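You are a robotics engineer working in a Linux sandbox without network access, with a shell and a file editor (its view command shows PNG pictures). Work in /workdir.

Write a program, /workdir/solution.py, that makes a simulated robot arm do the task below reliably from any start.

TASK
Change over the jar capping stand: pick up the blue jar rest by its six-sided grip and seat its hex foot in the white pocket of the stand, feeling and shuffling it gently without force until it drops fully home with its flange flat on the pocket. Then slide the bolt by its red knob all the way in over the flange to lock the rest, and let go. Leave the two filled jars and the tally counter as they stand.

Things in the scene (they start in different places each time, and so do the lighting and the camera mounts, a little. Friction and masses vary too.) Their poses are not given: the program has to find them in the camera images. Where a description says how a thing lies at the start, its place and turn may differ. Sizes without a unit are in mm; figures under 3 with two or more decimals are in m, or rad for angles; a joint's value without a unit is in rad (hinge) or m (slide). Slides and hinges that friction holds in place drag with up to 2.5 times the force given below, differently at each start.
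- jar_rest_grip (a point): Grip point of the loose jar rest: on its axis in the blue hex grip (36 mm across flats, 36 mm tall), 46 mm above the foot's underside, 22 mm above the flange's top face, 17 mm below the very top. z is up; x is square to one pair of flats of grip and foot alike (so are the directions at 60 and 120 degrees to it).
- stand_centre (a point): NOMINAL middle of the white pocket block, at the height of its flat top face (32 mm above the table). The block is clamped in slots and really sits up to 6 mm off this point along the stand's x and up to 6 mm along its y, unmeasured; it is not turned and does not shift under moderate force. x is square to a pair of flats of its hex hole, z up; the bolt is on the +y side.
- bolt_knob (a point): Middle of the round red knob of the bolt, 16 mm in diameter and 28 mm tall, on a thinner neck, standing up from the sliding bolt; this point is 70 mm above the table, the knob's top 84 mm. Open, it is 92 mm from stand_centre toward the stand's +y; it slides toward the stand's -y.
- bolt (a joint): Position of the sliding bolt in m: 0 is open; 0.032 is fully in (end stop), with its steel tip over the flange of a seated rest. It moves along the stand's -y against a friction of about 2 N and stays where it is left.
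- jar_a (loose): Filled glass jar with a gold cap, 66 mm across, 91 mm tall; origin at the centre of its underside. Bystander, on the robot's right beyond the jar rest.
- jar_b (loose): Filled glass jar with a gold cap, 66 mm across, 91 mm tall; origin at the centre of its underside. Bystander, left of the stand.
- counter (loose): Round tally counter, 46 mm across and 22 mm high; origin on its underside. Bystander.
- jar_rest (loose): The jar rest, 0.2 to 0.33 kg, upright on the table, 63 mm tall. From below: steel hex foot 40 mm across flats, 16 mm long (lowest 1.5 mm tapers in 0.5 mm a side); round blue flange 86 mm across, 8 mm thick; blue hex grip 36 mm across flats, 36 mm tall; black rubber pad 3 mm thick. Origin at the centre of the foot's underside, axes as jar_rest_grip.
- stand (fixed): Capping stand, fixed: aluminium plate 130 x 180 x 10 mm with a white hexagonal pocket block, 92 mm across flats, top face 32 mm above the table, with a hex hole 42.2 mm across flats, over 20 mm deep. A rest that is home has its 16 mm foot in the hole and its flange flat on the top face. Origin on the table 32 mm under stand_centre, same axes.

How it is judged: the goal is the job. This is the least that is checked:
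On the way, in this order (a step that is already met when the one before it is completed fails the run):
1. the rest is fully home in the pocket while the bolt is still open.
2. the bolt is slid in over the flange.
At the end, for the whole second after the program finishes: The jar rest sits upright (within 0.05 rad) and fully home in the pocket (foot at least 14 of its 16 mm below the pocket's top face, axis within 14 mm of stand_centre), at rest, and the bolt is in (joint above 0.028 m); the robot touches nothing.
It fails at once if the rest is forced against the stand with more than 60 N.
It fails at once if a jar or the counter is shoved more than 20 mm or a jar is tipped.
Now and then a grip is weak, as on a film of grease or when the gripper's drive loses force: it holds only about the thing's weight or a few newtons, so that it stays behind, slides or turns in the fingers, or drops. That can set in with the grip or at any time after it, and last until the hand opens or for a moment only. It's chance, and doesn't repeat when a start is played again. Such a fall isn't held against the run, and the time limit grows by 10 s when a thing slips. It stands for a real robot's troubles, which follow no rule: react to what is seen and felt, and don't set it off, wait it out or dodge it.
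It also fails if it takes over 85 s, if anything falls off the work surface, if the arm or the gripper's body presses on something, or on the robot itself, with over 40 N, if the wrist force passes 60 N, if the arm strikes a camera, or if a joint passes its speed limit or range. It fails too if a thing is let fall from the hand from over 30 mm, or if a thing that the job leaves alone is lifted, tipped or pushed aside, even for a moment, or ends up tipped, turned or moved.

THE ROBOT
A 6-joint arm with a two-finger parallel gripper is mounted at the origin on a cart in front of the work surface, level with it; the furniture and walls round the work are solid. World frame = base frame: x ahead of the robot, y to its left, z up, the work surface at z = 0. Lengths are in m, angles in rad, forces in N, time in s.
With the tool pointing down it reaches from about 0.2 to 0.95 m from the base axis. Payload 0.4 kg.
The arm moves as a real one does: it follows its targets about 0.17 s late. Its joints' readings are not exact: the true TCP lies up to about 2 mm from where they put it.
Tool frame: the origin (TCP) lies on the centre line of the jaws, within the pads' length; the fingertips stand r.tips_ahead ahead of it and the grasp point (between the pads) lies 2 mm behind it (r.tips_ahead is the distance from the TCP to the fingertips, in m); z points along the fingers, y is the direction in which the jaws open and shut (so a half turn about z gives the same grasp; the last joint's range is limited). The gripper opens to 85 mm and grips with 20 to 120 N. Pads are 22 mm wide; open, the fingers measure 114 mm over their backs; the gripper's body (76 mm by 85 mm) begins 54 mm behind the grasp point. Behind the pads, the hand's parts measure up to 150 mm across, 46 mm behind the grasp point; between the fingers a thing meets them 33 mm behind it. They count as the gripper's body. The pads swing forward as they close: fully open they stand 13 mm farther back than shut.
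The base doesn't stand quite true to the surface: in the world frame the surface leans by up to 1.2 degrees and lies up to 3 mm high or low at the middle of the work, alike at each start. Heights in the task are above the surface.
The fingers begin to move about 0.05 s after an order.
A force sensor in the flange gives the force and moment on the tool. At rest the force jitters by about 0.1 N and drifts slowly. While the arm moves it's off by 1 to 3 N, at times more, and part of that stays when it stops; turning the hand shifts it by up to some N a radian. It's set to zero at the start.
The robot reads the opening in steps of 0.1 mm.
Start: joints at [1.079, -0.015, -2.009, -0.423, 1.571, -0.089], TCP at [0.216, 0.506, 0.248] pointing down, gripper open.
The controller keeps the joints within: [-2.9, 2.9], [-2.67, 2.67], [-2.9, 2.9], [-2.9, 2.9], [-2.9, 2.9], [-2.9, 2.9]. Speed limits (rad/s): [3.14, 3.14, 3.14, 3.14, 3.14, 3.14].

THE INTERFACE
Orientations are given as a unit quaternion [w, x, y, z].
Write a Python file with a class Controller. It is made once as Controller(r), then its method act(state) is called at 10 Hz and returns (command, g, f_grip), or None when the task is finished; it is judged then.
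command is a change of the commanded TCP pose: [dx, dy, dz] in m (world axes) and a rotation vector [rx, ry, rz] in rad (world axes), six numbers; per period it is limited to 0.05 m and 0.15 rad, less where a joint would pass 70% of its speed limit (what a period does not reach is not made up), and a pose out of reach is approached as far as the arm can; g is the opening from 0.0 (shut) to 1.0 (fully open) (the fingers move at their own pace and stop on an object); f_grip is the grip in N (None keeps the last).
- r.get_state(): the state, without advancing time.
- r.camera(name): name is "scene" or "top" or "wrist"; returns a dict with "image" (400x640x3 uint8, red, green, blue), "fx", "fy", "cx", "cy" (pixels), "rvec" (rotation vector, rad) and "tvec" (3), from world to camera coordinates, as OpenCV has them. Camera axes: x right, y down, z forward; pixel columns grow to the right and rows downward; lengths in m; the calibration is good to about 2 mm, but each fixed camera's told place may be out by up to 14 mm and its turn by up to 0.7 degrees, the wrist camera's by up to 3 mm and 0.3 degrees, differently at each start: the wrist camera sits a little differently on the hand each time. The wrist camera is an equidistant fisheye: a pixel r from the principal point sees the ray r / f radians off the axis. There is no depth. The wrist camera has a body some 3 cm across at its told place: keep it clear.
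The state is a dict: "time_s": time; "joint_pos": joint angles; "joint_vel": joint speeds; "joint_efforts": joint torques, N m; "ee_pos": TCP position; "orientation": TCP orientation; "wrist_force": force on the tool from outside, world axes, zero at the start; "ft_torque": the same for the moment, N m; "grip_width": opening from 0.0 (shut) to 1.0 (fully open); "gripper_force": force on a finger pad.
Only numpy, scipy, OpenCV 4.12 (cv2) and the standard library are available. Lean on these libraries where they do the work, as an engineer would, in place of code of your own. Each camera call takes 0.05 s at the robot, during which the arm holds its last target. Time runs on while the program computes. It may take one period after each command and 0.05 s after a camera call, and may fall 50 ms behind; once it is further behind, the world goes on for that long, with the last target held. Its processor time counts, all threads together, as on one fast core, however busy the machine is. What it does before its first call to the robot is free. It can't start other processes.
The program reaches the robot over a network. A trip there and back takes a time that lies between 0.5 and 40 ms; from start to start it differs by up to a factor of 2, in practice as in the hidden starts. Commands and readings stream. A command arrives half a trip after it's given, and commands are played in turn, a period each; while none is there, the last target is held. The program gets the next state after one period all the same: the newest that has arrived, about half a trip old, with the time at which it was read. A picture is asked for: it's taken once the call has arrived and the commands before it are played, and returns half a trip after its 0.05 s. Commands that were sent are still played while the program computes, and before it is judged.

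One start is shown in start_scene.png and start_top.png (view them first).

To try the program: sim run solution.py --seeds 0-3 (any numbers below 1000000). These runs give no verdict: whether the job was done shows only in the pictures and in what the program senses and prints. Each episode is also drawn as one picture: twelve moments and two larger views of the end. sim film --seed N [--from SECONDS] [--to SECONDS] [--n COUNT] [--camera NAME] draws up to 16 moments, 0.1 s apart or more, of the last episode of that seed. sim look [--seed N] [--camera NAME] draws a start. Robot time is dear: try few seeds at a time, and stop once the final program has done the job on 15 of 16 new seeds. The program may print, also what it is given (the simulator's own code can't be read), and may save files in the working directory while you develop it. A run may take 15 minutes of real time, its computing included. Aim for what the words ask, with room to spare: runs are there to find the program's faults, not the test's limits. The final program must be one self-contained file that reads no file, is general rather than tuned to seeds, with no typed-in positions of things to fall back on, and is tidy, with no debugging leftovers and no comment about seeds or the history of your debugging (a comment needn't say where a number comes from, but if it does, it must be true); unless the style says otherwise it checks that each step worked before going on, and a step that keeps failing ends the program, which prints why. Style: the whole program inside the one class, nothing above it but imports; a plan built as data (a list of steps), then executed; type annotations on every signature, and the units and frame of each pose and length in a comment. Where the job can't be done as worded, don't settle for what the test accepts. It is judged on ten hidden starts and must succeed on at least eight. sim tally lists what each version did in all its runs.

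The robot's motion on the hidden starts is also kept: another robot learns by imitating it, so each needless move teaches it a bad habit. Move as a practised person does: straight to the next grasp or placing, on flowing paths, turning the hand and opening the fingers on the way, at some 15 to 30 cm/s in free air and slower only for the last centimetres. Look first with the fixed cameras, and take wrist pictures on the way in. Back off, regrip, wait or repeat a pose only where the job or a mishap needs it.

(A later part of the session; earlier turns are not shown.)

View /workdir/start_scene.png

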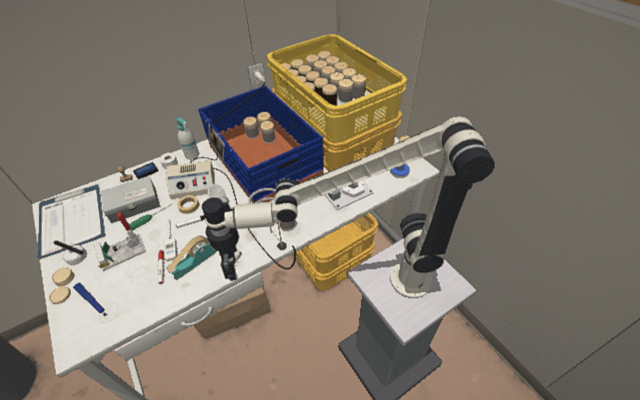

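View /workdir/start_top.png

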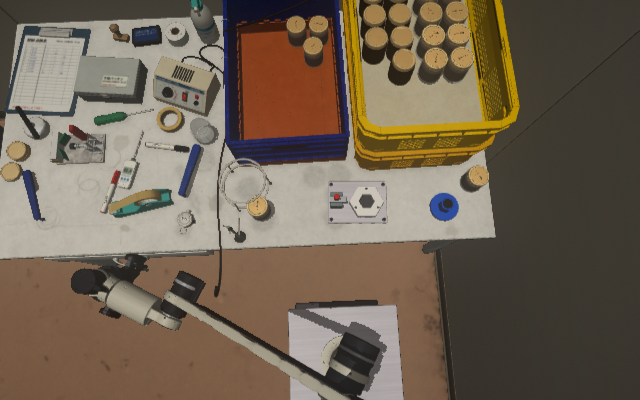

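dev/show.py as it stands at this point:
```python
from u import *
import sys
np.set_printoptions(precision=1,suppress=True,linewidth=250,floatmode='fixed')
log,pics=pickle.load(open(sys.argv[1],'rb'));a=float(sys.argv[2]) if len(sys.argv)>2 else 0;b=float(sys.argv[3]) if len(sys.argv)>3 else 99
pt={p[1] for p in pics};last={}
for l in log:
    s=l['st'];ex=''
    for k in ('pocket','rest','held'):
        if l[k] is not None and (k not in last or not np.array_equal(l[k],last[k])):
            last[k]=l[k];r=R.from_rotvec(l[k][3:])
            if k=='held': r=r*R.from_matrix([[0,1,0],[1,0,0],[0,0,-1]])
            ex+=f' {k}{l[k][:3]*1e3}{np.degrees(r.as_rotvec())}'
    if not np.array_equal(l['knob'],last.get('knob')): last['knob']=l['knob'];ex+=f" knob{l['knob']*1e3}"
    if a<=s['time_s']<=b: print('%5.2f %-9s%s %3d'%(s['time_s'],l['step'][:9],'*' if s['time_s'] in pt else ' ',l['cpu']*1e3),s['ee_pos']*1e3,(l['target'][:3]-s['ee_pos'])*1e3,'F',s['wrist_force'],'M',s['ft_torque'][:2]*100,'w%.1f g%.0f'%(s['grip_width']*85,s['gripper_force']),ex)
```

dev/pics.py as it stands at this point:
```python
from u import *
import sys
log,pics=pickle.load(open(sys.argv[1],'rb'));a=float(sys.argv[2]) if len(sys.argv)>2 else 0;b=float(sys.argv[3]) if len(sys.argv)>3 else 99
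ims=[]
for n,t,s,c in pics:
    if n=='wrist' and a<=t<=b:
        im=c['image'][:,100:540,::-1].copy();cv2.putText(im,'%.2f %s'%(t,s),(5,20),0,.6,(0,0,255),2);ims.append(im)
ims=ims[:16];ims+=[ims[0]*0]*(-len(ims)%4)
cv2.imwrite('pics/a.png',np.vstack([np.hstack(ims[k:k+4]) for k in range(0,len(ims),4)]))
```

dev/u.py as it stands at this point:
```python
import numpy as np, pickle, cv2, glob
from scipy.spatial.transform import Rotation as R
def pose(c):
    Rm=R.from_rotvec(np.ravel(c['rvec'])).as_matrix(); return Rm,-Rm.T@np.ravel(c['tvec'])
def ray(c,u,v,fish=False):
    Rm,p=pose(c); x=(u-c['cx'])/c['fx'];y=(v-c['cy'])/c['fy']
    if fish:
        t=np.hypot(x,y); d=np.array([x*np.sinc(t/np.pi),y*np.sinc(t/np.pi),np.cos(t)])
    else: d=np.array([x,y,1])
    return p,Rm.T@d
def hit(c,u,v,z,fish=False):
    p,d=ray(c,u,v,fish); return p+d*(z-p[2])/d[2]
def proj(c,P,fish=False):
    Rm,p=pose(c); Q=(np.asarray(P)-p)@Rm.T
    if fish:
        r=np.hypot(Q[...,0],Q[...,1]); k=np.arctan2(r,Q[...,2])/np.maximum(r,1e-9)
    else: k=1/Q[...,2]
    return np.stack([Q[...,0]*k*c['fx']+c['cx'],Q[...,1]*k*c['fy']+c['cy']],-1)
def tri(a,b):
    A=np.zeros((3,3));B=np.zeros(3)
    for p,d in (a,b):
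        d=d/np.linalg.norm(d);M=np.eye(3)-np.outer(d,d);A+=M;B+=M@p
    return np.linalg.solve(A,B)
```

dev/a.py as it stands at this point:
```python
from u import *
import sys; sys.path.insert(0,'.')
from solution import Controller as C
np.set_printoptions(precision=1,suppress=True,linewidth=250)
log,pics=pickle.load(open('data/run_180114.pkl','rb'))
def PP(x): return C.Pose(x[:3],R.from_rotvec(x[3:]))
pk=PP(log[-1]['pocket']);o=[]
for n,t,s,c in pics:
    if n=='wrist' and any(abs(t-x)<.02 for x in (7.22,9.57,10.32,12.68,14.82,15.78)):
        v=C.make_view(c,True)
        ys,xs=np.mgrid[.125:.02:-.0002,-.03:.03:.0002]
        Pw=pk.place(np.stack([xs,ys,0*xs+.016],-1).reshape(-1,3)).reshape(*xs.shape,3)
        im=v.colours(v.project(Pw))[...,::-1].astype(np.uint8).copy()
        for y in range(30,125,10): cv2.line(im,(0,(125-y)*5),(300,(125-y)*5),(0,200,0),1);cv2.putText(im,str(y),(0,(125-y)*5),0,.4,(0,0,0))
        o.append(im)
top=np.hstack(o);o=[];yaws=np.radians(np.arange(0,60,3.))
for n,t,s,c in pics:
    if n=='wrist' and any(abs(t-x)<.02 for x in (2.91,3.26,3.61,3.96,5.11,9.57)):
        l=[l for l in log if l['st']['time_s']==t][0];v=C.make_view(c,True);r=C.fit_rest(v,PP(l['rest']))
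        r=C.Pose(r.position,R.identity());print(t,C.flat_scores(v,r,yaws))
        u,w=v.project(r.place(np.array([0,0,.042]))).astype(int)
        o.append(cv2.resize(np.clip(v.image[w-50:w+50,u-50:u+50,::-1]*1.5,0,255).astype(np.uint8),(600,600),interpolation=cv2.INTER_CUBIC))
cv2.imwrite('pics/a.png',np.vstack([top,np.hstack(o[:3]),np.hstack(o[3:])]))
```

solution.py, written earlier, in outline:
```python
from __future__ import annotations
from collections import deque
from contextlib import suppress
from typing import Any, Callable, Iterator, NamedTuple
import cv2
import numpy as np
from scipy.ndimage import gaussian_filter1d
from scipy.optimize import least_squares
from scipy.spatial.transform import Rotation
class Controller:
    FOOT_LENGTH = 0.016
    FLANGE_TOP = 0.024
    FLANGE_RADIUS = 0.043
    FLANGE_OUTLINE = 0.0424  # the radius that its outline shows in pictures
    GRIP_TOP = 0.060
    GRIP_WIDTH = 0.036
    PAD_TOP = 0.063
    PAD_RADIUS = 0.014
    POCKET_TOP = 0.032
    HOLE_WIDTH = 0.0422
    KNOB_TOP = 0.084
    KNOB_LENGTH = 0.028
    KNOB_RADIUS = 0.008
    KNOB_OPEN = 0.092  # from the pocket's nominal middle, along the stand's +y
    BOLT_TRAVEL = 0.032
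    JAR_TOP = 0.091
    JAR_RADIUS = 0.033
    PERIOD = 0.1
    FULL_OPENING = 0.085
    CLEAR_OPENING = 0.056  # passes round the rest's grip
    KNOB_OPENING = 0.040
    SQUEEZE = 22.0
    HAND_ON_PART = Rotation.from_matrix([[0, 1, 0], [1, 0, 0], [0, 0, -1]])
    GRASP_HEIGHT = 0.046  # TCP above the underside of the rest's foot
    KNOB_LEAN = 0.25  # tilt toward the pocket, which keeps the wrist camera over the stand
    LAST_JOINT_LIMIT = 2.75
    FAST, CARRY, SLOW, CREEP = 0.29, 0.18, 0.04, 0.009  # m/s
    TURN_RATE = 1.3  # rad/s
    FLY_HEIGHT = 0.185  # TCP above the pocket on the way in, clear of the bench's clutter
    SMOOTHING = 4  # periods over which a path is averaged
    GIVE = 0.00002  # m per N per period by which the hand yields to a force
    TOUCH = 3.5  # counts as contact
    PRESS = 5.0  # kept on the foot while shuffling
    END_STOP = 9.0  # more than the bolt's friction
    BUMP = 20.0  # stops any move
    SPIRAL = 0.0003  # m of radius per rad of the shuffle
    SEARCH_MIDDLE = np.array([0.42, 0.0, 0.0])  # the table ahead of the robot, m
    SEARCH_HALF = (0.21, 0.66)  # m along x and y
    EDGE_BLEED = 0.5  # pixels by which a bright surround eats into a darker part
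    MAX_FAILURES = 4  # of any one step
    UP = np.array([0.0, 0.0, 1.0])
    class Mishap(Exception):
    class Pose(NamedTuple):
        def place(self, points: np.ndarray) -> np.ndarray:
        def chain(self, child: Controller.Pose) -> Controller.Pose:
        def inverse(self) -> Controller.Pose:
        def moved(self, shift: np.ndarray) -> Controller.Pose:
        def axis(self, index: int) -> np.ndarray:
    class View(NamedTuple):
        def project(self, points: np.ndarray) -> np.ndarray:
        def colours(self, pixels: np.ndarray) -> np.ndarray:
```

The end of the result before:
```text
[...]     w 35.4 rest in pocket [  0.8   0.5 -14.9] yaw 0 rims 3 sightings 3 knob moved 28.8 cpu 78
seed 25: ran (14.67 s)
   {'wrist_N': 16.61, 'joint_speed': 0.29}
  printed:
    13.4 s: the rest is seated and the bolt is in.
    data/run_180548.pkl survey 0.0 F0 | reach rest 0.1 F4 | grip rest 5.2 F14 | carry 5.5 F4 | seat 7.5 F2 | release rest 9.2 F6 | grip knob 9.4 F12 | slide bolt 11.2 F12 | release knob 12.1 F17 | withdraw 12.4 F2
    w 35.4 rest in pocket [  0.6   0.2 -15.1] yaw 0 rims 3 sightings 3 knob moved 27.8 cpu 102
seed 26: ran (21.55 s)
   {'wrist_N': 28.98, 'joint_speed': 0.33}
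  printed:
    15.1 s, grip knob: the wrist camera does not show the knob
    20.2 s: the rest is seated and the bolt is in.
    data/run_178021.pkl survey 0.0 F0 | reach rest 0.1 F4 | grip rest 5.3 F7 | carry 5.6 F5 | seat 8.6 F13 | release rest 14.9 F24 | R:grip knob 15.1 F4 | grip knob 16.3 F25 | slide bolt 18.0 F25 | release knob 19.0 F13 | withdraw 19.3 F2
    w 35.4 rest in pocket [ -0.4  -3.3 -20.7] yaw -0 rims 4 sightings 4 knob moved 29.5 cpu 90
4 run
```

```bash
cd /workdir; python3 dev/show.py data/run_178021.pkl 5 16; python3 dev/show.py data/run_180548.pkl 7.3 9.6;python3 dev/show.py data/run_177662.pkl 11.5 13.4; python3 dev/pics.py data/run_178021.pkl 7.2 16.5
```

View /workdir/pics/a.png

```text
 5.06 reach res    0 [ 446.1 -264.6   59.0] [-1.9 -1.0 -8.4] F [ 0.3  0.8 -1.0] M [2.0 0.3] w55.9 g0 
 5.16 reach res    0 [ 446.1 -264.3   55.6] [-1.9 -1.3 -5.0] F [ 0.6  1.1 -0.7] M [1.3 0.9] w55.9 g0 
 5.26 grip rest    0 [ 446.1 -264.2   54.0] [-1.9 -1.4 -3.5] F [ 0.5  0.7 -0.2] M [1.5 0.2] w55.9 g0 
 5.36 grip rest    0 [ 446.2 -264.2   53.6] [0.0 0.0 0.0] F [ 0.3  0.4 -0.8] M [ 2.5 -0.2] w50.1 g0 
 5.46 grip rest    0 [ 446.2 -264.3   53.4] [0.0 0.0 0.1] F [-0.7 -0.6  6.0] M [ 6.6 23.4] w35.4 g16 
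 5.56 carry    *  31 [ 446.4 -264.3   53.5] [-0.2  0.1  2.8] F [-0.0  1.0  2.2] M [11.2 16.7] w35.4 g25  held[-2.2 -0.7 47.3][-0.0 -0.0 -0.0]
 5.72 carry        0 [ 446.4 -264.3   53.5] [-0.1  0.1  8.3] F [0.1 1.2 1.8] M [ 7.3 11.0] w35.4 g25 
 5.82 carry        0 [ 445.7 -263.8   53.6] [ 0.6 -0.5 16.5] F [ 0.7 -0.2 -2.7] M [-6.3 -5.0] w35.4 g25 
 5.92 carry        1 [ 444.6 -263.0   56.1] [ 1.8 -0.2 24.3] F [ 0.3  1.0 -4.4] M [ 1.5 -0.4] w35.4 g25 
 6.02 carry    *  34 [ 443.7 -262.4   62.2] [ 2.7  4.8 25.8] F [-0.4  0.8 -4.1] M [3.0 2.9] w35.4 g25  held[-2.3 -0.7 47.4][ 0.0  0.0 -0.3]
 6.17 carry        1 [ 444.8 -262.1   75.0] [ 1.8 14.5 17.8] F [ 0.2  0.4 -4.5] M [-3.0 -0.5] w35.4 g25 
 6.27 carry        0 [ 445.7 -259.0   82.5] [ 1.2 26.1 12.5] F [-0.6  0.6 -3.4] M [-2.3  4.8] w35.4 g25 
 6.37 carry    *  35 [ 448.1 -252.9   90.4] [-0.8 38.0  4.5] F [ 1.7 -0.8 -2.3] M [-8.8 -2.7] w35.4 g25  held[-2.3 -0.7 47.4][ 0.0  0.0 -0.2]
 6.52 carry        0 [ 448.3 -236.5   94.4] [-0.8 39.5  0.5] F [ 1.3  1.6 -3.0] M [ 3.3 -0.1] w35.4 g25 
 6.62 carry        1 [ 447.8 -223.6   94.7] [ 0.1 44.7  0.2] F [ 0.7  0.4 -4.8] M [ 3.0 -0.8] w35.4 g25 
 6.72 carry    *  34 [ 447.5 -206.8   94.3] [ 0.7 45.9  0.6] F [-0.7  0.7 -3.8] M [2.9 1.4] w35.4 g25  held[-2.3 -0.7 47.5][ 0.0  0.0 -0.1]
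 6.87 carry        0 [ 448.8 -181.7   94.2] [-0.3 38.7  0.8] F [-0.1  2.9 -5.4] M [ 20.8 -10.7] w35.4 g25 
 6.97 carry        0 [ 448.2 -169.5   94.5] [ 0.6 44.5  0.5] F [ 0.8  0.1 -4.2] M [3.2 1.2] w35.4 g25 
 7.07 carry    *  34 [ 448.1 -153.9   94.5] [ 1.0 46.9  0.5] F [ 2.2 -0.7 -1.8] M [2.0 0.3] w35.4 g25  held[-2.3 -0.7 47.5][ 0.0  0.0 -0.1]
 7.22 carry        0 [ 449.3 -128.8   94.5] [ 0.1 39.8  0.5] F [-0.7  1.6 -3.7] M [7.8 2.0] w35.4 g25 
 7.32 carry        0 [ 449.0 -116.4   94.6] [ 0.8 45.4  0.3] F [-0.3 -0.7 -5.3] M [2.3 0.3] w35.4 g25 
 7.42 carry    *  34 [ 449.2 -100.4   94.6] [ 1.0 47.4  0.2] F [-0.6  1.4 -2.7] M [4.0 1.4] w35.4 g25  held[-2.3 -0.7 47.5][-0.0 -0.0 -0.1]
 7.57 carry        0 [450.1 -75.2  94.5] [ 0.4 40.2  0.1] F [-0.4  2.5 -2.9] M [ 44.1 -11.2] w35.4 g25 
 7.67 carry    *  80 [450.1 -62.7  94.5] [ 0.9 45.7  0.6] F [-0.7  1.4 -4.0] M [4.9 2.9] w35.4 g25  pocket[451.8  27.4  40.5][0.0 0.0 8.0] held[-2.2 -0.7 47.5][-0.0 -0.0 -0.1]
 7.83 carry        0 [450.7 -38.6  94.2] [ 0.7 39.4  2.1] F [ 1.5  4.0 -4.5] M [38.8 -5.4] w35.4 g25 
 7.92 carry    *  90 [450.9 -27.6  94.7] [ 0.8 43.2  2.3] F [ 1.1  0.0 -5.2] M [ 2.6 -2.2] w35.4 g25  pocket[451.3  30.8  40.1][0.0 0.0 8.1] held[-2.2 -0.7 47.4][-0.0 -0.0 -0.0]
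 8.07 carry        0 [451.9  -4.1  96.0] [-0.1 30.0  0.6] F [ 1.4  1.1 -3.0] M [1.9 1.0] w35.4 g25 
 8.18 carry        1 [451.3   5.9  95.9] [ 0.4 25.8 -0.9] F [-0.0 -0.6 -2.9] M [ 1.6 -1.0] w35.4 g25 
 8.28 carry    *  36 [451.0  18.4  95.8] [ 0.7 14.7 -3.1] F [-0.7  0.8 -3.3] M [18.5  0.2] w35.4 g25  held[-2.2 -0.7 47.4][-0.0 -0.0 -0.3]
 8.43 carry        0 [450.2  29.9  94.5] [ 1.5  3.2 -3.4] F [-0.5  1.0 -2.9] M [0.7 2.1] w35.4 g25 
 8.53 carry        1 [450.6  32.4  93.2] [ 1.1  0.7 -2.6] F [ 0.3  0.5 -3.7] M [3.0 0.9] w35.4 g25 
 8.62 seat         0 [451.0  33.2  91.7] [ 0.7 -0.0 -2.1] F [-0.0  0.4 -3.8] M [3.2 3.1] w35.4 g25 
 8.72 seat         0 [451.4  33.2  90.7] [ 0.3 -0.1 -2.0] F [-0.3  0.5 -3.2] M [1.2 0.9] w35.4 g25 
 8.82 seat     *  74 [451.7  32.7  89.9] [-0.0  0.4 -2.1] F [ 0.1  0.3 -3.8] M [1.9 2.1] w35.4 g25 
 8.97 seat         0 [452.2  30.9  89.0] [-0.5  2.2 -2.1] F [ 0.3  0.9 -3.2] M [1.8 2.5] w35.4 g25 
 9.07 seat         0 [452.4  31.4  88.5] [-0.7  1.7 -2.5] F [-0.1  0.9 -3.4] M [1.9 1.9] w35.4 g25 
 9.18 seat         0 [452.7  32.0  87.9] [-1.0  1.1 -2.8] F [-0.0  1.1 -3.6] M [3.1 2.3] w35.4 g25 
 9.28 seat         0 [452.9  32.5  87.1] [-1.2  0.6 -2.9] F [-0.3  0.4 -3.5] M [0.2 0.1] w35.4 g25 
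 9.38 seat     *  48 [452.4  32.8  85.9] [-0.7  0.3 -2.6] F [-0.4 -0.2 -3.0] M [-0.0  0.6] w35.4 g25 
 9.53 seat         0 [451.9  33.1  84.3] [-0.2  0.0 -3.2] F [ 0.0  1.0 -3.6] M [3.0 1.4] w35.4 g25 
 9.62 seat         1 [451.9  33.1  83.4] [-0.2 -0.0 -4.5] F [ 0.8  0.4 -3.4] M [2.0 1.5] w35.4 g25 
 9.72 seat         0 [452.9  33.2  83.0] [-1.0  0.0 -0.6] F [-1.8  0.5  4.8] M [ 3.6 39.1] w35.4 g26 
 9.82 seat         0 [453.9  33.4  82.8] [-2.3  0.1 -0.1] F [-2.6  0.2  9.0] M [ 6.5 55.1] w35.4 g26 
 9.93 seat     *  34 [453.9  33.5  82.9] [-2.8  0.1  0.1] F [-1.8  0.2  7.4] M [ 5.6 42.3] w35.4 g26 
10.07 seat         0 [453.5  33.6  83.0] [-2.8 -0.6  0.1] F [1.8 0.2 3.4] M [  2.9 -40.8] w35.4 g25 
10.18 seat         0 [452.9  33.8  83.1] [-2.0 -1.7  0.0] F [ 1.5 -0.2  2.0] M [  2.8 -37.1] w35.4 g25 
10.28 seat         0 [452.3  33.7  83.1] [-0.4 -2.0  0.0] F [ 1.4 -0.5  2.0] M [  2.4 -28.6] w35.4 g25 
10.38 seat         0 [451.9  33.8  83.2] [ 1.2 -1.8  0.0] F [ 1.7 -0.0  2.5] M [  1.8 -25.3] w35.4 g25 
10.47 seat     *  46 [451.8  33.6  83.1] [ 1.8 -0.3  0.2] F [1.8 1.1 3.2] M [ 23.0 -31.6] w35.4 g25 
10.63 seat         0 [451.8  33.7  83.1] [1.4 1.0 0.3] F [1.6 1.3 4.3] M [ 21.3 -21.5] w35.4 g26 
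10.73 seat         0 [452.0  33.7  83.0] [-0.1  1.7  0.7] F [-1.8  1.2  7.1] M [21.9 50.8] w35.4 g26 
10.83 seat         0 [452.1  33.7  83.0] [-1.6  1.5  0.9] F [-1.2  1.0  6.8] M [18.4 37.4] w35.4 g26 
10.93 seat         0 [452.0  33.8  83.1] [-2.6  0.5  1.1] F [-0.8  0.4  5.9] M [ 5.7 13.8] w35.4 g26 
11.03 seat     *  51 [451.5  33.9  83.2] [-2.6 -0.9  0.9] F [1.4 1.7 1.6] M [  1.8 -27.0] w35.4 g25 
11.18 seat         0 [449.9  34.0  83.3] [-0.6 -2.4  0.9] F [1.9 1.5 1.1] M [  7.0 -23.6] w35.4 g25 
11.28 seat         0 [449.1  34.0  83.3] [ 1.0 -3.5  0.8] F [1.5 1.0 0.4] M [ 18.7 -19.6] w35.4 g25 
11.38 seat         0 [448.9  33.9  83.3] [ 2.6 -4.0  0.7] F [ 1.7  0.9 -0.1] M [ 17.6 -15.0] w35.4 g25 
11.48 seat         0 [448.9  33.5  83.2] [ 4.0 -3.6  0.7] F [0.7 2.0 0.3] M [43.2 11.9] w35.4 g25 
11.58 seat     *  50 [449.0  32.4  83.2] [ 5.1 -2.0  0.9] F [-1.0  2.4  4.0] M [52.4 39.2] w35.4 g26 
11.73 seat         0 [450.4  30.7  82.6] [4.7 0.9 1.2] F [ 1.9  1.1 -2.9] M [ 13.2 -29.2] w35.4 g25 
11.83 seat         0 [451.0  30.1  81.9] [4.6 2.7 1.7] F [ 0.0  0.7 -3.5] M [3.9 3.9] w35.4 g25 
11.93 seat         1 [452.4  29.6  81.8] [3.2 4.7 1.5] F [-0.5  0.5 -3.5] M [ 8.4 17.1] w35.4 g25 
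12.03 seat         0 [453.4  30.5  81.8] [1.6 5.0 1.2] F [-0.9  0.5 -4.4] M [ 3.8 30.1] w35.4 g25 
12.13 seat     *  47 [453.4  30.9  81.4] [0.5 5.7 1.3] F [-3.2 -0.3 -3.7] M [-15.4  59.5] w35.4 g25 
12.28 seat         0 [453.3  32.3  81.2] [-0.7  4.8  1.3] F [-4.2 -3.3 -3.8] M [-84.2 105.7] w35.4 g25 
12.38 seat         0 [453.3  32.6  81.2] [-2.3  4.4  0.9] F [-5.3 -5.4 -4.3] M [-130.7  129.3] w35.4 g25 
12.48 seat         0 [453.2  32.7  81.3] [-3.8  3.8  0.7] F [-4.8 -6.1 -3.6] M [-147.6  122.4] w35.4 g25 
12.58 seat         0 [452.9  32.8  81.3] [-4.7  2.7  0.3] F [-1.7 -6.8 -4.4] M [-148.1   42.6] w35.4 g25 
12.68 seat     *  61 [452.4  32.9  81.7] [-5.1  1.3 -0.3] F [-0.8 -5.5 -3.8] M [-132.8   20.8] w35.4 g25 
12.83 seat         0 [451.5  33.1  82.1] [-4.7 -0.3 -1.0] F [ 0.8 -4.3 -3.8] M [-103.7  -14.1] w35.4 g25 
12.93 seat         1 [451.1  33.2  82.7] [-4.4 -1.9 -1.8] F [ 2.7 -4.0 -3.3] M [-99.3 -57.8] w35.4 g25 
13.03 seat         0 [450.7  33.0  83.1] [-3.6 -3.2 -2.4] F [ 4.9 -3.5 -2.5] M [-68.9 -86.1] w35.4 g25 
13.13 seat         0 [450.0  32.2  82.8] [-2.0 -3.7 -2.3] F [ 4.6 -2.8 -0.3] M [-57.7 -81.5] w35.4 g25 
13.23 seat     *  64 [449.7  31.5  82.6] [-0.6 -4.1 -2.1] F [5.5 0.4 0.0] M [ -12.3 -108.4] w35.4 g25 
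13.38 seat         0 [449.7  31.1  82.5] [ 0.8 -4.3 -2.1] F [ 4.6  1.0 -0.1] M [   9.0 -101.2] w35.4 g25 
13.48 seat         0 [449.8  31.1  82.2] [ 2.3 -4.6 -1.8] F [6.6 1.3 1.3] M [   6.2 -133.7] w35.4 g25 
13.58 seat         0 [450.0  30.8  81.5] [ 3.8 -4.1 -1.2] F [ 7.5  3.1 -1.0] M [  36.2 -153.3] w35.4 g25 
13.68 seat         1 [450.4  30.4  80.5] [ 3.6 -3.7 -2.4] F [ 5.4  1.8 -2.9] M [  32.5 -106.9] w35.4 g25 
13.78 seat     *  60 [450.7  30.0  79.2] [ 3.4 -3.3 -3.3] F [ 3.5  2.0 -3.7] M [ 25.6 -70.8] w35.4 g25 
13.94 seat         1 [451.0  29.5  76.4] [ 3.1 -2.7 -2.7] F [ 1.5  4.3 -3.3] M [ 76.7 -27.7] w35.4 g25 
14.04 seat         0 [451.6  29.2  74.9] [ 2.5 -2.3 -2.1] F [ 1.1  5.7 -2.8] M [100.6 -22.4] w35.4 g25 
14.14 seat         1 [452.2  29.0  73.3] [ 2.0 -1.9 -1.4] F [ 0.3  6.2 -2.1] M [118.7   4.2] w35.4 g25 
14.24 seat         0 [452.2  29.0  71.8] [ 1.9 -1.7 -0.8] F [-1.0  7.4 -2.4] M [124.2  44.4] w35.4 g25 
14.34 seat     *  52 [452.3  29.0  70.7] [ 1.8 -1.5 -0.6] F [-2.4  7.0 -2.6] M [124.9  71.0] w35.4 g25 
14.49 seat         0 [452.3  29.0  69.4] [ 1.5 -1.3 -0.2] F [-4.9  6.5 -2.0] M [125.3 100.6] w35.4 g25 
14.59 seat         0 [452.4  29.0  68.7] [ 1.3 -1.1 -0.5] F [-5.7  6.7 -1.5] M [130.5 115.6] w35.4 g25 
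14.69 seat         0 [452.5  29.0  68.0] [ 1.1 -1.0 -0.6] F [-5.0  6.7 -1.8] M [135.0 109.7] w35.4 g25 
14.79 seat         0 [452.5  29.0  67.2] [ 0.9 -0.8 -0.7] F [-5.3  6.8 -0.2] M [136.3 120.2] w35.4 g25 
14.89 release r*  64 [452.6  29.0  67.1] [0.0 0.0 0.0] F [-15.6   6.2  14.1] M [130.7 355.8] w35.4 g27  rest[452.0  26.9  19.7][0.3 0.2 8.2]
15.04 release r    0 [453.5  25.8  67.3] [-1.0  3.3 -0.2] F [ 1.2 -0.3  0.9] M [ 0.6 -3.7] w41.3 g0 
15.14 R:grip kn*  82 [453.5  26.6  67.1] [0.0 0.0 0.0] F [-0.3 -0.2  0.2] M [3.4 2.5] w55.2 g0  rest[451.4  27.5  19.4][0.0 0.0 8.0]
15.29 R:grip kn*  23 [452.9  27.8  66.6] [ 0.6 -1.2  5.0] F [ 0.3  0.7 -1.5] M [3.9 2.3] w50.1 g0 
15.44 R:grip kn    0 [452.9  26.3  66.6] [ 0.6  0.3 14.0] F [-0.0  1.3 -0.7] M [3.3 2.3] w40.0 g0 
15.54 R:grip kn    0 [452.4  25.6  68.3] [ 1.1  1.0 25.8] F [-0.4  0.6 -0.5] M [3.6 2.3] w40.0 g0 
15.64 R:grip kn    0 [452.4  26.0  74.8] [ 1.2  0.6 37.3] F [-0.3  0.2 -1.0] M [2.4 2.7] w40.0 g0 
15.74 R:grip kn    0 [452.8  25.7  85.9] [ 0.4  2.7 42.4] F [ 0.2  0.4 -0.5] M [3.0 2.0] w40.0 g0 
15.84 R:grip kn    0 [453.1  25.4 100.7] [-1.1  9.0 39.4] F [-0.0  1.0 -0.6] M [ 2.1 -0.2] w40.0 g0 
15.94 R:grip kn    0 [453.3  26.4 116.6] [-2.9 16.5 30.8] F [-0.4  0.8 -0.8] M [2.9 4.6] w40.0 g0 
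 7.37 carry        0 [ 440.8 -171.7   89.9] [ 0.9  0.1 -1.6] F [-1.1  1.0 -1.4] M [-2.2 -3.3] w35.4 g23 
 7.47 seat         1 [ 441.1 -171.8   88.8] [ 0.5  0.2 -1.4] F [-1.5  0.8 -1.1] M [-1.0 -5.5] w35.4 g23 
 7.57 seat         0 [ 441.1 -172.7   88.1] [ 0.5  1.1 -1.6] F [-1.0  0.5 -1.6] M [-1.9 -4.8] w35.4 g23 
 7.67 seat         0 [ 441.3 -172.7   87.5] [ 0.3  1.1 -1.9] F [-0.8  1.0 -2.1] M [-1.3 -3.4] w35.4 g23 
 7.77 seat     *  34 [ 441.8 -172.4   86.9] [-0.1  0.8 -2.2] F [-0.8  0.2 -1.7] M [-1.0 -2.1] w35.4 g23 
 7.92 seat         0 [ 442.3 -172.1   86.0] [-0.7  0.5 -2.3] F [-0.7  0.2 -1.8] M [ 0.6 -1.4] w35.4 g23 
 8.02 seat         0 [ 442.7 -171.8   85.5] [-1.1  0.2 -2.6] F [-0.7  0.9 -1.2] M [4.1 7.0] w35.4 g23 
 8.12 seat         0 [ 442.6 -171.7   84.6] [-1.0  0.1 -2.6] F [-2.0  1.5 -1.0] M [17.7 35.1] w35.4 g23 
 8.22 seat         0 [ 442.5 -171.6   83.6] [-0.9  0.0 -2.5] F [-1.3  0.9 -0.7] M [ 7.4 15.2] w35.4 g23 
 8.32 seat     *  28 [ 442.5 -171.6   82.7] [-0.9 -0.0 -3.8] F [-0.3  1.1 -1.1] M [2.2 3.0] w35.4 g23 
 8.47 seat         0 [ 442.3 -171.6   81.2] [-0.6  0.0 -4.6] F [-0.2  0.3 -1.5] M [-1.4 -2.1] w35.4 g23 
 8.57 seat         0 [ 442.0 -171.7   79.7] [-0.4  0.1 -5.2] F [-0.4  0.7 -2.0] M [-2.1 -2.0] w35.4 g23 
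 8.67 seat         0 [ 441.9 -171.5   77.6] [-0.3 -0.1 -5.3] F [-0.6  0.3 -1.4] M [-0.3 -2.2] w35.4 g23 
 8.77 seat         0 [ 441.8 -171.4   75.3] [-0.2 -0.2 -4.0] F [-0.0  0.1 -1.2] M [ 0.3 -2.6] w35.4 g23 
 8.87 seat     *  35 [ 441.7 -171.3   73.2] [-0.1 -0.3 -2.7] F [ 0.6  0.1 -1.6] M [-0.3 -0.9] w35.4 g23 
 9.02 seat         1 [ 441.7 -171.3   71.3] [-0.1 -0.3 -1.8] F [ 0.0  0.0 -1.7] M [-0.4 -0.8] w35.4 g23 
 9.12 seat         0 [ 441.9 -171.3   70.7] [-0.3 -0.2 -2.1] F [-0.3 -0.5  0.4] M [ 9.8 12.6] w35.4 g23 
 9.22 release r    0 [ 442.5 -171.5   70.5] [0.0 0.0 0.0] F [-1.8  0.7  5.0] M [32.1 61.1] w35.4 g23  rest[ 440.3 -173.9   21.0][-0.0 -0.1 -5.0]
 9.32 release r    0 [ 442.6 -171.4   69.9] [-0.1 -0.1  0.6] F [0.2 0.4 0.5] M [ 0.5 -0.4] w41.3 g0 
 9.42 grip knob*  55 [ 442.5 -171.6   69.8] [0.5 3.6 2.1] F [-0.7  0.1  1.2] M [-0.1 -2.2] w55.2 g0  rest[ 439.9 -173.9   20.7][ 0.0  0.0 -5.0] knob[454.5 -82.7  87.8]
 9.57 grip knob    0 [ 442.7 -171.2   69.8] [ 1.4 10.0  5.0] F [-0.5 -0.2  0.3] M [-1.3 -1.2] w55.9 g0 
11.57 grip knob    0 [474.8 140.6  84.5] [0.9 2.1 0.4] F [-0.1  0.5  1.3] M [-14.1   8.6] w40.0 g0 
11.68 grip knob    0 [475.3 142.2  84.5] [0.4 0.6 0.4] F [0.2 0.9 1.0] M [-14.8   7.2] w40.0 g0 
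11.78 grip knob    0 [475.5 142.5  84.5] [0.2 0.2 0.3] F [-0.3  0.9  1.0] M [-15.1   7.3] w34.2 g0 
11.88 grip knob    0 [475.7 142.3  84.5] [0.0 0.4 0.3] F [-0.1  0.9  0.9] M [-15.1   7.9] w19.4 g0 
11.97 grip knob    1 [475.0 143.3  84.3] [ 0.7 -0.6  0.5] F [-14.2  -5.0  15.6] M [-62.3 222.5] w14.8 g28 
12.07 slide bol    0 [475.1 143.2  84.4] [-0.3 -2.8  0.7] F [-14.8  -2.9  13.1] M [-29.3 265.4] w14.8 g27 
12.18 slide bol    0 [475.1 143.2  84.4] [-1.9 -7.6  0.9] F [-15.4  -2.7  13.4] M [-29.4 265.7] w14.8 g27 
12.28 slide bol    0 [474.9 143.2  84.6] [ -3.5 -13.3   0.8] F [-7.7  0.3  4.8] M [-14.4 143.1] w14.8 g26 
12.38 slide bol    0 [474.3 141.5  84.7] [ -4.6 -17.4   0.6] F [ 0.2  5.3 -3.2] M [28.4 -4.1] w14.8 g25 
12.47 slide bol    0 [472.9 136.2  84.8] [ -4.7 -17.9   0.5] F [ 1.5  5.1 -2.2] M [ 29.0 -10.2] w14.8 g25 
12.57 slide bol    0 [471.1 129.8  84.9] [ -4.3 -16.3   0.4] F [ 2.3  5.4 -3.4] M [29.8 -9.7] w14.8 g25 
12.68 slide bol    0 [469.3 123.4  84.9] [ -3.1 -11.8   0.3] F [ 0.9  3.8 -3.2] M [32.3 -2.9] w14.8 g25 
12.78 slide bol    0 [467.8 117.8  85.0] [-2.1 -8.2  0.2] F [-0.3  4.3 -2.0] M [36.0  7.7] w14.8 g25 
12.88 slide bol    0 [466.7 114.1  85.0] [-1.6 -6.3  0.2] F [-0.0  4.8 -1.9] M [40.5 17.6] w14.8 g26 
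12.97 release k    0 [466.1 112.1  85.1] [0.0 0.0 0.0] F [ 5.4 10.0 -8.0] M [ 98.7 -78.7] w14.8 g25 
13.07 release k    0 [466.0 112.0  85.2] [ 0.1  0.1 -0.1] F [ 10.5  13.8 -12.7] M [ 144.2 -167.5] w14.8 g24 
13.18 release k    0 [466.5 108.4  84.9] [-0.4  3.7  0.2] F [-0.8  3.2  2.4] M [0.7 5.1] w20.8 g0 
13.28 withdraw *  25 [466.4 109.2  85.0] [-0.3  3.0  4.6] F [-0.4  0.7  1.1] M [-14.0   6.9] w35.6 g0  knob[467.3 114.2  89.0]
```

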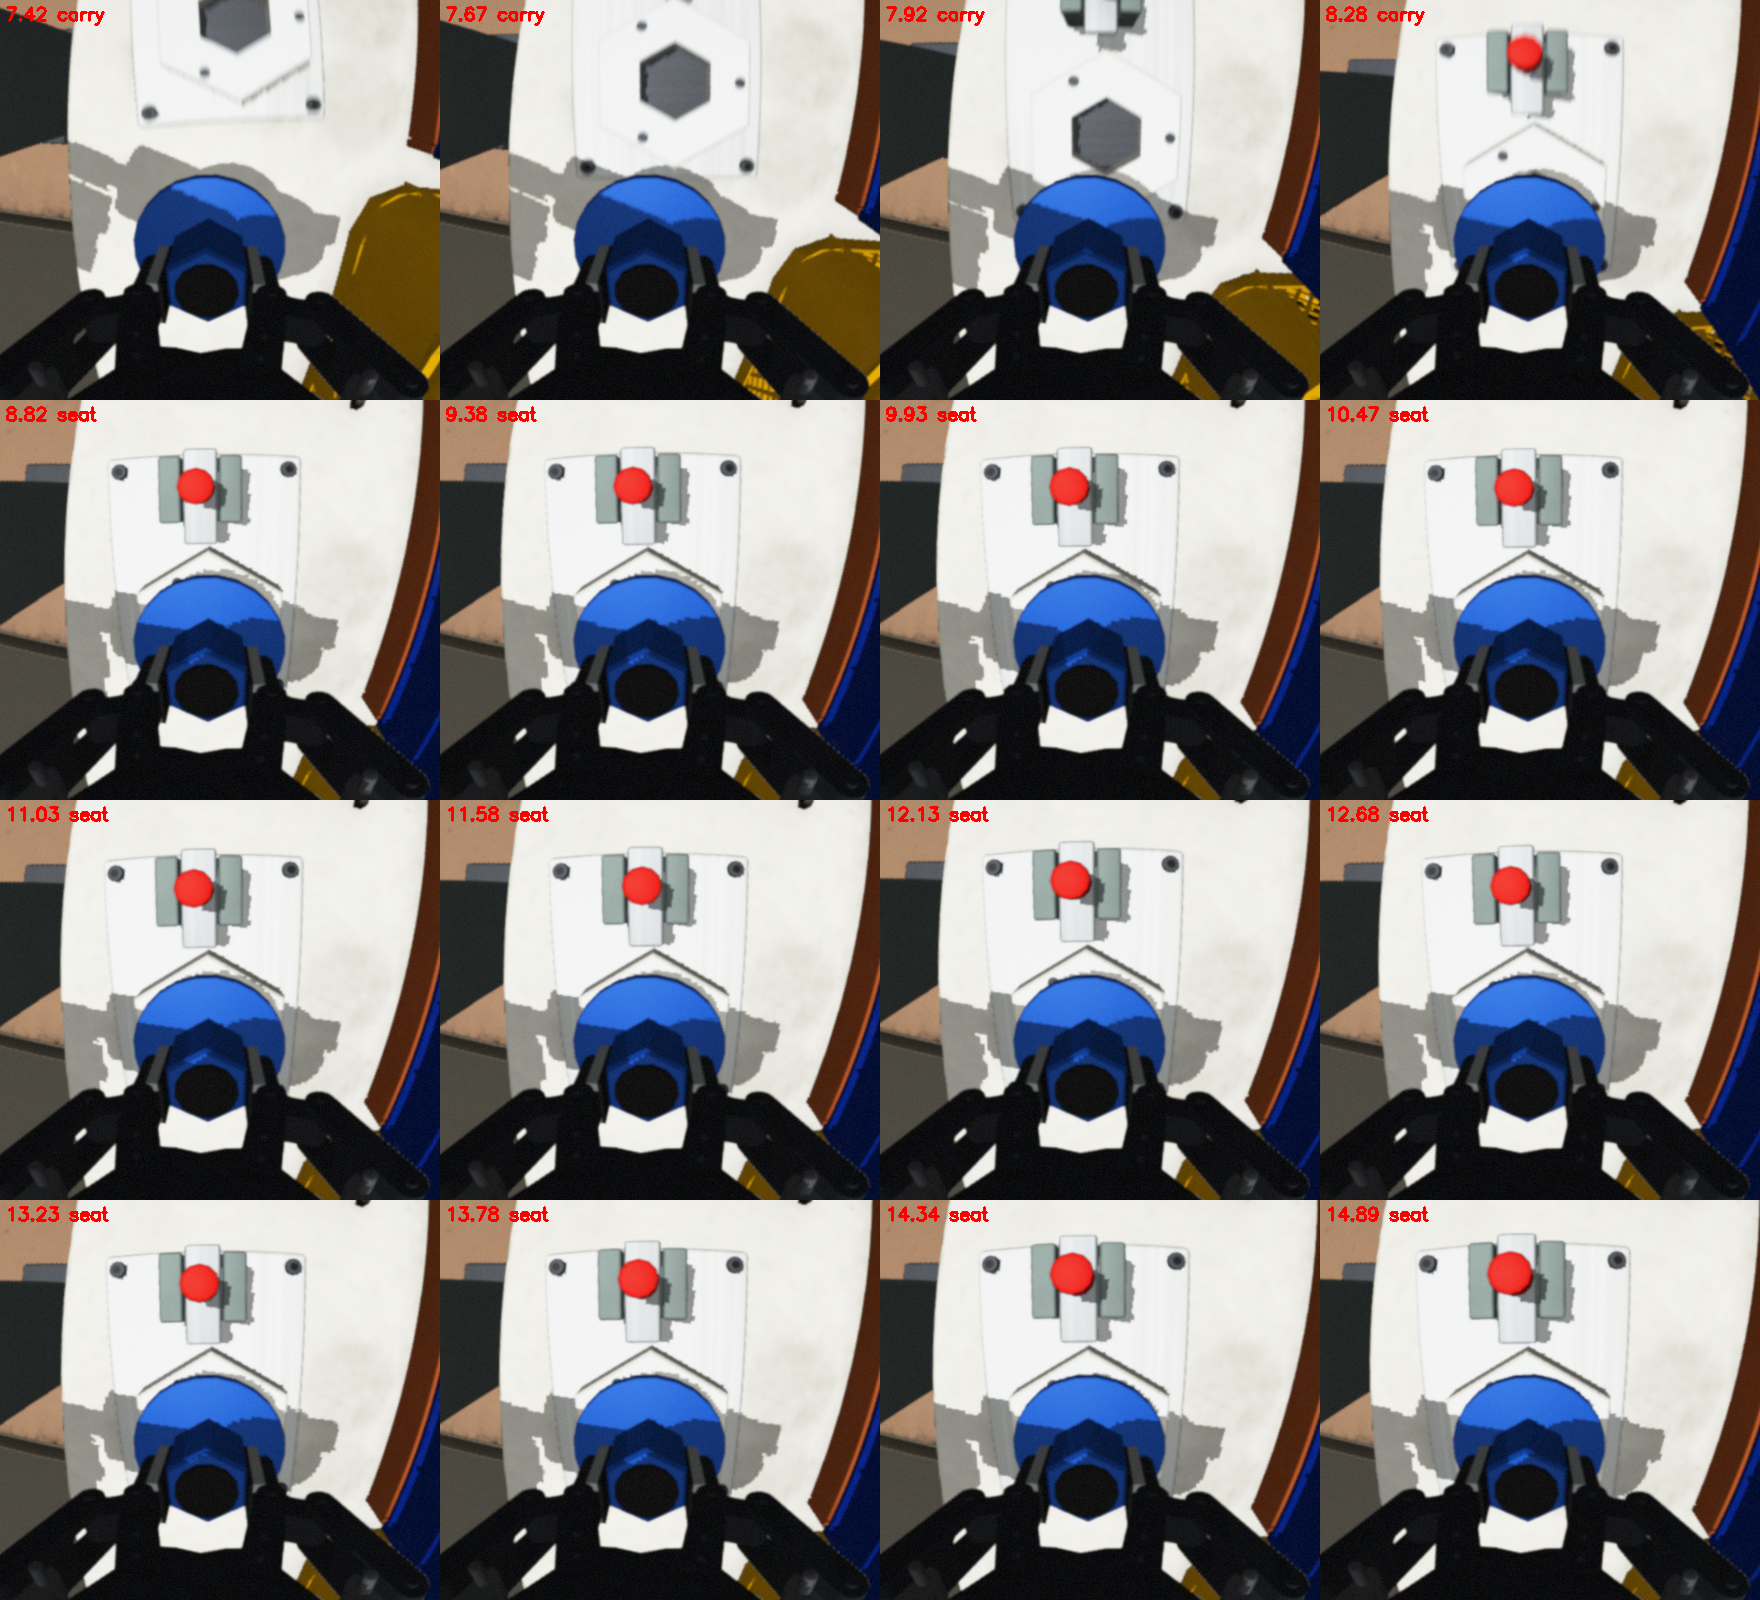

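```bash
cd /workdir; cat > dev/a.py <<'E'
from u import *
import sys; sys.path.insert(0,'.')
from solution import Controller as C
np.set_printoptions(precision=1,suppress=True,linewidth=250,floatmode='fixed')
def PP(x): return C.Pose(x[:3],R.from_rotvec(x[3:]))
for f in sorted(glob.glob('data/run_*')):
  log,pics=pickle.load(open(f,'rb'));pk=PP(log[-1]['pocket']);m=PP(log[-1]['mount'])
  se=[l for l in log if l['step']=='release rest'][0];z=se['st']['ee_pos'][2]-se['held'][2]+.016
  if f[-10:-4] in('178310','184100'): z+=.0015
  pk=C.Pose(np.r_[pk.position[:2],z],pk.rotation);print(f,'z',round(z*1e3,1))
  ts=np.array([l['st']['time_s'] for l in log]);ps=np.array([l['st']['ee_pos'] for l in log])
  for n,t,s,c in pics:
    if n!='wrist' or t<1 or s not in('reach rest','carry','seat','grip knob'): continue
    v=C.make_view(c,True);i=np.searchsorted(ts,t);vel=(ps[i]-ps[i-1])/(ts[i]-ts[i-1]);h=v.camera.chain(m.inverse())
    o=''
    if 35<v.project(pk.position)[1]<(235 if s=='reach rest' else 150):
        e=C.trace_hole(v,pk,.008)
        if e is not None:
            q,_=C.align(pk,[e],(.01,.01,0,0,0,.1),2);q2,_=C.align(pk,[e],(.01,.01,.02,0,0,.1),2);o+='hole %s z1 %.1f rms %.2f'%(q.position[:2]*1e3,q2.position[2]*1e3,e.misfit(q2).std())
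    kk=pk.place(np.array([0,.092,.052]))
    if 20<v.project(kk)[1]<240 and (s!='seat' or t<ts[i-1]+.11 and o=='' and int(t*10)%2):
        k=C.fit_knob(v,kk);o+=' knob %s'%(None if k is None else k[:2]*1e3)
    if o: print('  %.3f %-6s'%(t,s[:6]),'v',vel*1e3,'told-state',(h.position-ps[i])*1e3,'dt %.3f'%(ts[i+1]-t),o)
E
python3 dev/a.py
```

```text
data/run_177662.pkl z 36.6
  2.000 reach  v [ 122.5 -260.1  -32.2] told-state [-0.0 -0.0  0.0] dt 0.150 hole [452.5  58.2] z1 38.5 rms 0.32 knob [474.6 143.8]
  2.350 reach  v [  66.9 -223.0  -43.8] told-state [-0.0 -0.0  0.0] dt 0.158 hole [453.0  58.7] z1 37.3 rms 0.39 knob [475.6 143.3]
  2.908 reach  v [  -6.7 -219.3  -87.6] told-state [-0.0  0.0  0.0] dt 0.150 hole [454.2  58.9] z1 36.2 rms 0.20
  6.767 carry  v [ -3.2 121.3  -1.4] told-state [-0.0  0.0  0.0] dt 0.150 hole [454.1  58.9] z1 36.9 rms 0.19
  7.017 carry  v [  0.2 113.3   0.4] told-state [-0.0  0.0  0.0] dt 0.150 hole [453.8  58.9] z1 37.6 rms 0.20
  7.367 carry  v [ -7.3 120.6 -27.9] told-state [-0.0 -0.0  0.0] dt 0.150  knob [476.3 143.0]
  7.917 seat   v [ 3.9 -4.8 -6.6] told-state [0.0 0.0 0.0] dt 0.150  knob [476.1 143.3]
  9.575 seat   v [  0.3  -0.7 -23.9] told-state [0.0 0.0 0.0] dt 0.150  knob [476.0 143.2]
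  10.125 seat   v [ 3.0 -0.2 -6.0] told-state [-0.0 -0.0  0.0] dt 0.150  knob [476.5 143.4]
  11.025 grip k v [ 39.5 121.0  43.3] told-state [-0.0  0.0  0.0] dt 0.150  knob [476.2 144.0]
data/run_178021.pkl z 35.7
  2.100 reach  v [ 114.2 -263.0  -23.6] told-state [-0.0 -0.0  0.0] dt 0.150 hole [451.3  24.5] z1 31.1 rms 0.39 knob [436.6 109.7]
  2.450 reach  v [  46.4 -202.6  -39.4] told-state [ 0.3 -2.0 -0.3] dt 0.158 hole [451.5  22.9] z1 35.1 rms 0.40 knob [436.3 113.3]
  7.925 carry  v [  1.9 110.4   4.1] told-state [-0.0  0.0  0.0] dt 0.150 hole [452.0  29.3] z1 32.7 rms 0.33
  8.275 carry  v [ -3.9 124.6  -1.3] told-state [-0.0  0.0  0.0] dt 0.150  knob [435.9 115.9]
  9.375 seat   v [ -4.3   3.2 -12.4] told-state [-0.0  0.0  0.0] dt 0.150  knob [436.2 116.4]
  9.925 seat   v [-0.1  0.2  0.5] told-state [-0.0 -0.0  0.0] dt 0.150  knob [436.3 116.3]
  11.583 seat   v [  1.5 -10.7  -0.6] told-state [-0.0 -0.0  0.0] dt 0.150  knob [436.0 115.8]
  12.133 seat   v [ 0.3  3.8 -3.6] told-state [-0.0  0.0  0.0] dt 0.150  knob [436.4 116.3]
  13.783 seat   v [  3.1  -4.0 -13.2] told-state [-0.0 -0.0  0.0] dt 0.158  knob [436.2 115.7]
  14.342 seat   v [  0.6   0.0 -11.3] told-state [-0.0 -0.0  0.0] dt 0.150  knob [436.5 115.9]
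data/run_178310.pkl z 35.8
  2.300 reach  v [ 120.5 -260.8  -21.1] told-state [-0.0  0.0 -0.0] dt 0.150  knob [422.5 108.9]
  2.650 reach  v [  59.3 -195.3  -49.5] told-state [-0.0  0.0 -0.0] dt 0.150 hole [448.2  21.3] z1 34.7 rms 0.12 knob [423.4 108.4]
  3.000 reach  v [  12.1 -196.2  -92.5] told-state [ 0.1 -1.6 -0.8] dt 0.158 hole [448.6  21.3] z1 36.3 rms 0.35
  3.358 reach  v [  -1.6 -181.9  -92.9] told-state [0.0 0.0 0.0] dt 0.150 hole [449.3  21.1] z1 35.2 rms 0.12
  7.808 carry  v [ -3.2 159.8   3.7] told-state [-0.0  0.0 -0.0] dt 0.158 hole [449.6  20.9] z1 35.2 rms 0.17
  8.067 carry  v [ -8.1 117.2  -0.3] told-state [-0.0 -0.0  0.0] dt 0.150 hole [449.3  21.2] z1 35.0 rms 0.12
  8.317 carry  v [ -5.5 121.3  -0.5] told-state [-0.0  0.0 -0.0] dt 0.150 hole [449.0  21.3] z1 35.5 rms 0.27
  8.667 carry  v [ -2.5 105.7  -7.0] told-state [-0.0 -0.0 -0.0] dt 0.150  knob [424.3 107.8]
  9.767 seat   v [-1.8  1.0 -8.9] told-state [-0.0 -0.0 -0.0] dt 0.150  knob [424.4 108.0]
  10.317 seat   v [ 0.5 -1.8 -9.4] told-state [0.0 0.0 0.0] dt 0.150  knob [424.5 108.2]
data/run_180114.pkl z 36.0
  2.200 reach  v [ 125.2 -260.9  -14.3] told-state [ 0.0 -0.0 -0.0] dt 0.150 hole [464.2  16.8] z1 36.2 rms 0.15 knob [464.6 114.4]
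  2.550 reach  v [  34.0 -201.5  -40.2] told-state [ 0.0 -1.7 -0.6] dt 0.158 hole [464.8  17.0] z1 34.9 rms 0.17 knob [465.4 113.7]
  2.908 reach  v [ -65.9 -170.1 -110.1] told-state [ 0.0  0.0 -0.0] dt 0.150 hole [465.4  17.0] z1 33.7 rms 0.17
  3.258 reach  v [ -69.5 -158.5  -87.9] told-state [ 0.0 -0.0 -0.0] dt 0.150 hole [465.7  17.0] z1 36.5 rms 0.19
  6.267 carry  v [ 61.2 145.9  12.8] told-state [ 0.0 -0.0  0.0] dt 0.150 hole [465.8  17.0] z1 36.3 rms 0.35
  6.517 carry  v [ 47.2 115.3  -2.7] told-state [ 0.0 -0.0 -0.0] dt 0.150 hole [465.8  17.0] z1 36.2 rms 0.37
  7.217 carry  v [ 16.9  43.9 -21.6] told-state [-0.0  0.0 -0.0] dt 0.150  knob [466.1 113.8]
  7.767 seat   v [ 2.9  5.5 -6.6] told-state [-0.0  0.0 -0.0] dt 0.150  knob [466.1 113.8]
  8.317 seat   v [ -3.6  -0.4 -10.1] told-state [ 0.0  0.0 -0.0] dt 0.150  knob [466.2 113.8]
  10.325 grip k v [  2.2 129.8  19.3] told-state [-0.0  0.0 -0.0] dt 0.150  knob [465.8 115.3]
data/run_180529.pkl z 33.7
  2.100 reach  v [ 141.4 -252.0  -14.9] told-state [ 0.0 -0.0 -0.0] dt 0.150  knob [481.4 118.4]
  2.450 reach  v [  61.0 -216.3  -37.7] told-state [ 0.4 -1.9 -0.4] dt 0.158 hole [481.8  28.8] z1 33.4 rms 0.21 knob [481.6 117.2]
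  8.017 carry  v [ -7.8 112.0  -1.2] told-state [ 0.0 -0.0  0.0] dt 0.150 hole [483.1  28.6] z1 32.9 rms 0.12
  8.717 carry  v [ -2.1  50.3 -27.2] told-state [-0.0  0.3 -0.2] dt 0.158  knob [482.9 116.7]
  10.375 seat   v [ 1.7 -2.3 -7.7] told-state [ 0.0 -0.0  0.0] dt 0.150  knob [483.0 116.7]
  10.925 seat   v [  0.5   2.3 -20.7] told-state [ 0.0 -0.0  0.0] dt 0.150  knob [483.2 116.9]
  12.125 grip k v [ -0.7 125.3  24.8] told-state [ 0.0  0.0 -0.0] dt 0.158  knob [482.7 118.2]
data/run_180548.pkl z 37.0
  2.800 reach  v [  74.7 -267.7  -18.4] told-state [-0.0 -0.0 -0.0] dt 0.150 hole [ 437.7 -173.1] z1 34.0 rms 0.16 knob [453.4 -81.0]
  3.150 reach  v [ -17.6 -185.6  -79.4] told-state [-0.0  0.0 -0.0] dt 0.158 hole [ 438.3 -173.4] z1 34.3 rms 0.13 knob [453.9 -82.1]
  3.508 reach  v [ -71.8 -160.1 -126.9] told-state [-0.0 -0.0 -0.0] dt 0.150 hole [ 438.9 -173.7] z1 34.6 rms 0.15
  3.858 reach  v [-34.8 -66.5 -57.5] told-state [-0.0 -0.0 -0.0] dt 0.150 hole [ 439.1 -173.8] z1 35.9 rms 0.15
  6.258 carry  v [39.6 61.6 62.8] told-state [-0.0 -0.0 -0.0] dt 0.150 hole [ 439.2 -173.9] z1 36.2 rms 0.13
  6.508 carry  v [ 65.7 101.7  18.1] told-state [-0.0 -0.0 -0.0] dt 0.150 hole [ 439.2 -174.0] z1 35.8 rms 0.25
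  7.217 carry  v [ 35.9  61.1 -19.7] told-state [-0.0  0.0 -0.0] dt 0.150  knob [454.4 -82.8]
  7.767 seat   v [ 4.5  3.3 -6.4] told-state [-0.0 -0.0 -0.0] dt 0.150  knob [454.4 -82.8]
  8.317 seat   v [-0.4  0.4 -9.2] told-state [-0.0 -0.0 -0.0] dt 0.150  knob [454.4 -82.8]
  10.067 grip k v [ 21.8 123.4  27.3] told-state [-0.0 -0.0 -0.0] dt 0.150  knob [454.4 -81.3]
data/run_184100.pkl z 35.4
  2.500 reach  v [ 107.2 -269.7  -17.4] told-state [0.1 0.4 0.4] dt 0.150 hole [438.1  -6.1] z1 38.0 rms 0.15 knob [416.1  84.6]
  2.850 reach  v [  45.5 -199.2  -41.9] told-state [ 0.3 -1.6  0.0] dt 0.158 hole [438.6  -5.6] z1 34.7 rms 0.16 knob [417.0  83.0]
  9.975 carry  v [-22.9 158.6 -27.1] told-state [0.1 0.3 0.4] dt 0.150 hole [439.0  -4.1] z1 34.8 rms 0.12
  10.225 carry  v [-17.0 106.1 -49.0] told-state [0.1 0.3 0.4] dt 0.150 hole [438.9  -4.3] z1 34.8 rms 0.15
  10.475 carry  v [-14.0 101.8 -73.4] told-state [0.1 0.3 0.4] dt 0.150 hole [438.7  -4.3] z1 34.9 rms 0.11
  10.825 carry  v [-14.3  98.9 -77.9] told-state [0.1 0.3 0.4] dt 0.150  knob [416.7  84.4]
  11.175 carry  v [ -2.4  12.2 -28.8] told-state [0.1 0.3 0.4] dt 0.150  knob [416.9  84.4]
  11.725 seat   v [-3.3  2.3 -9.0] told-state [0.1 0.3 0.4] dt 0.158  knob [416.9  84.3]
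  13.383 seat   v [-1.6 -1.1 -0.3] told-state [0.1 0.3 0.4] dt 0.150  knob [417.0  84.3]
  13.933 seat   v [-0.3  1.1  0.4] told-state [0.1 0.3 0.4] dt 0.150  knob [417.0  84.3]
  15.583 seat   v [ 0.6 -0.2 -9.0] told-state [0.1 0.3 0.4] dt 0.158  knob [417.2  84.7]
  16.142 seat   v [-0.2  0.0 -7.9] told-state [0.1 0.3 0.4] dt 0.150  knob [417.2  84.7]
```

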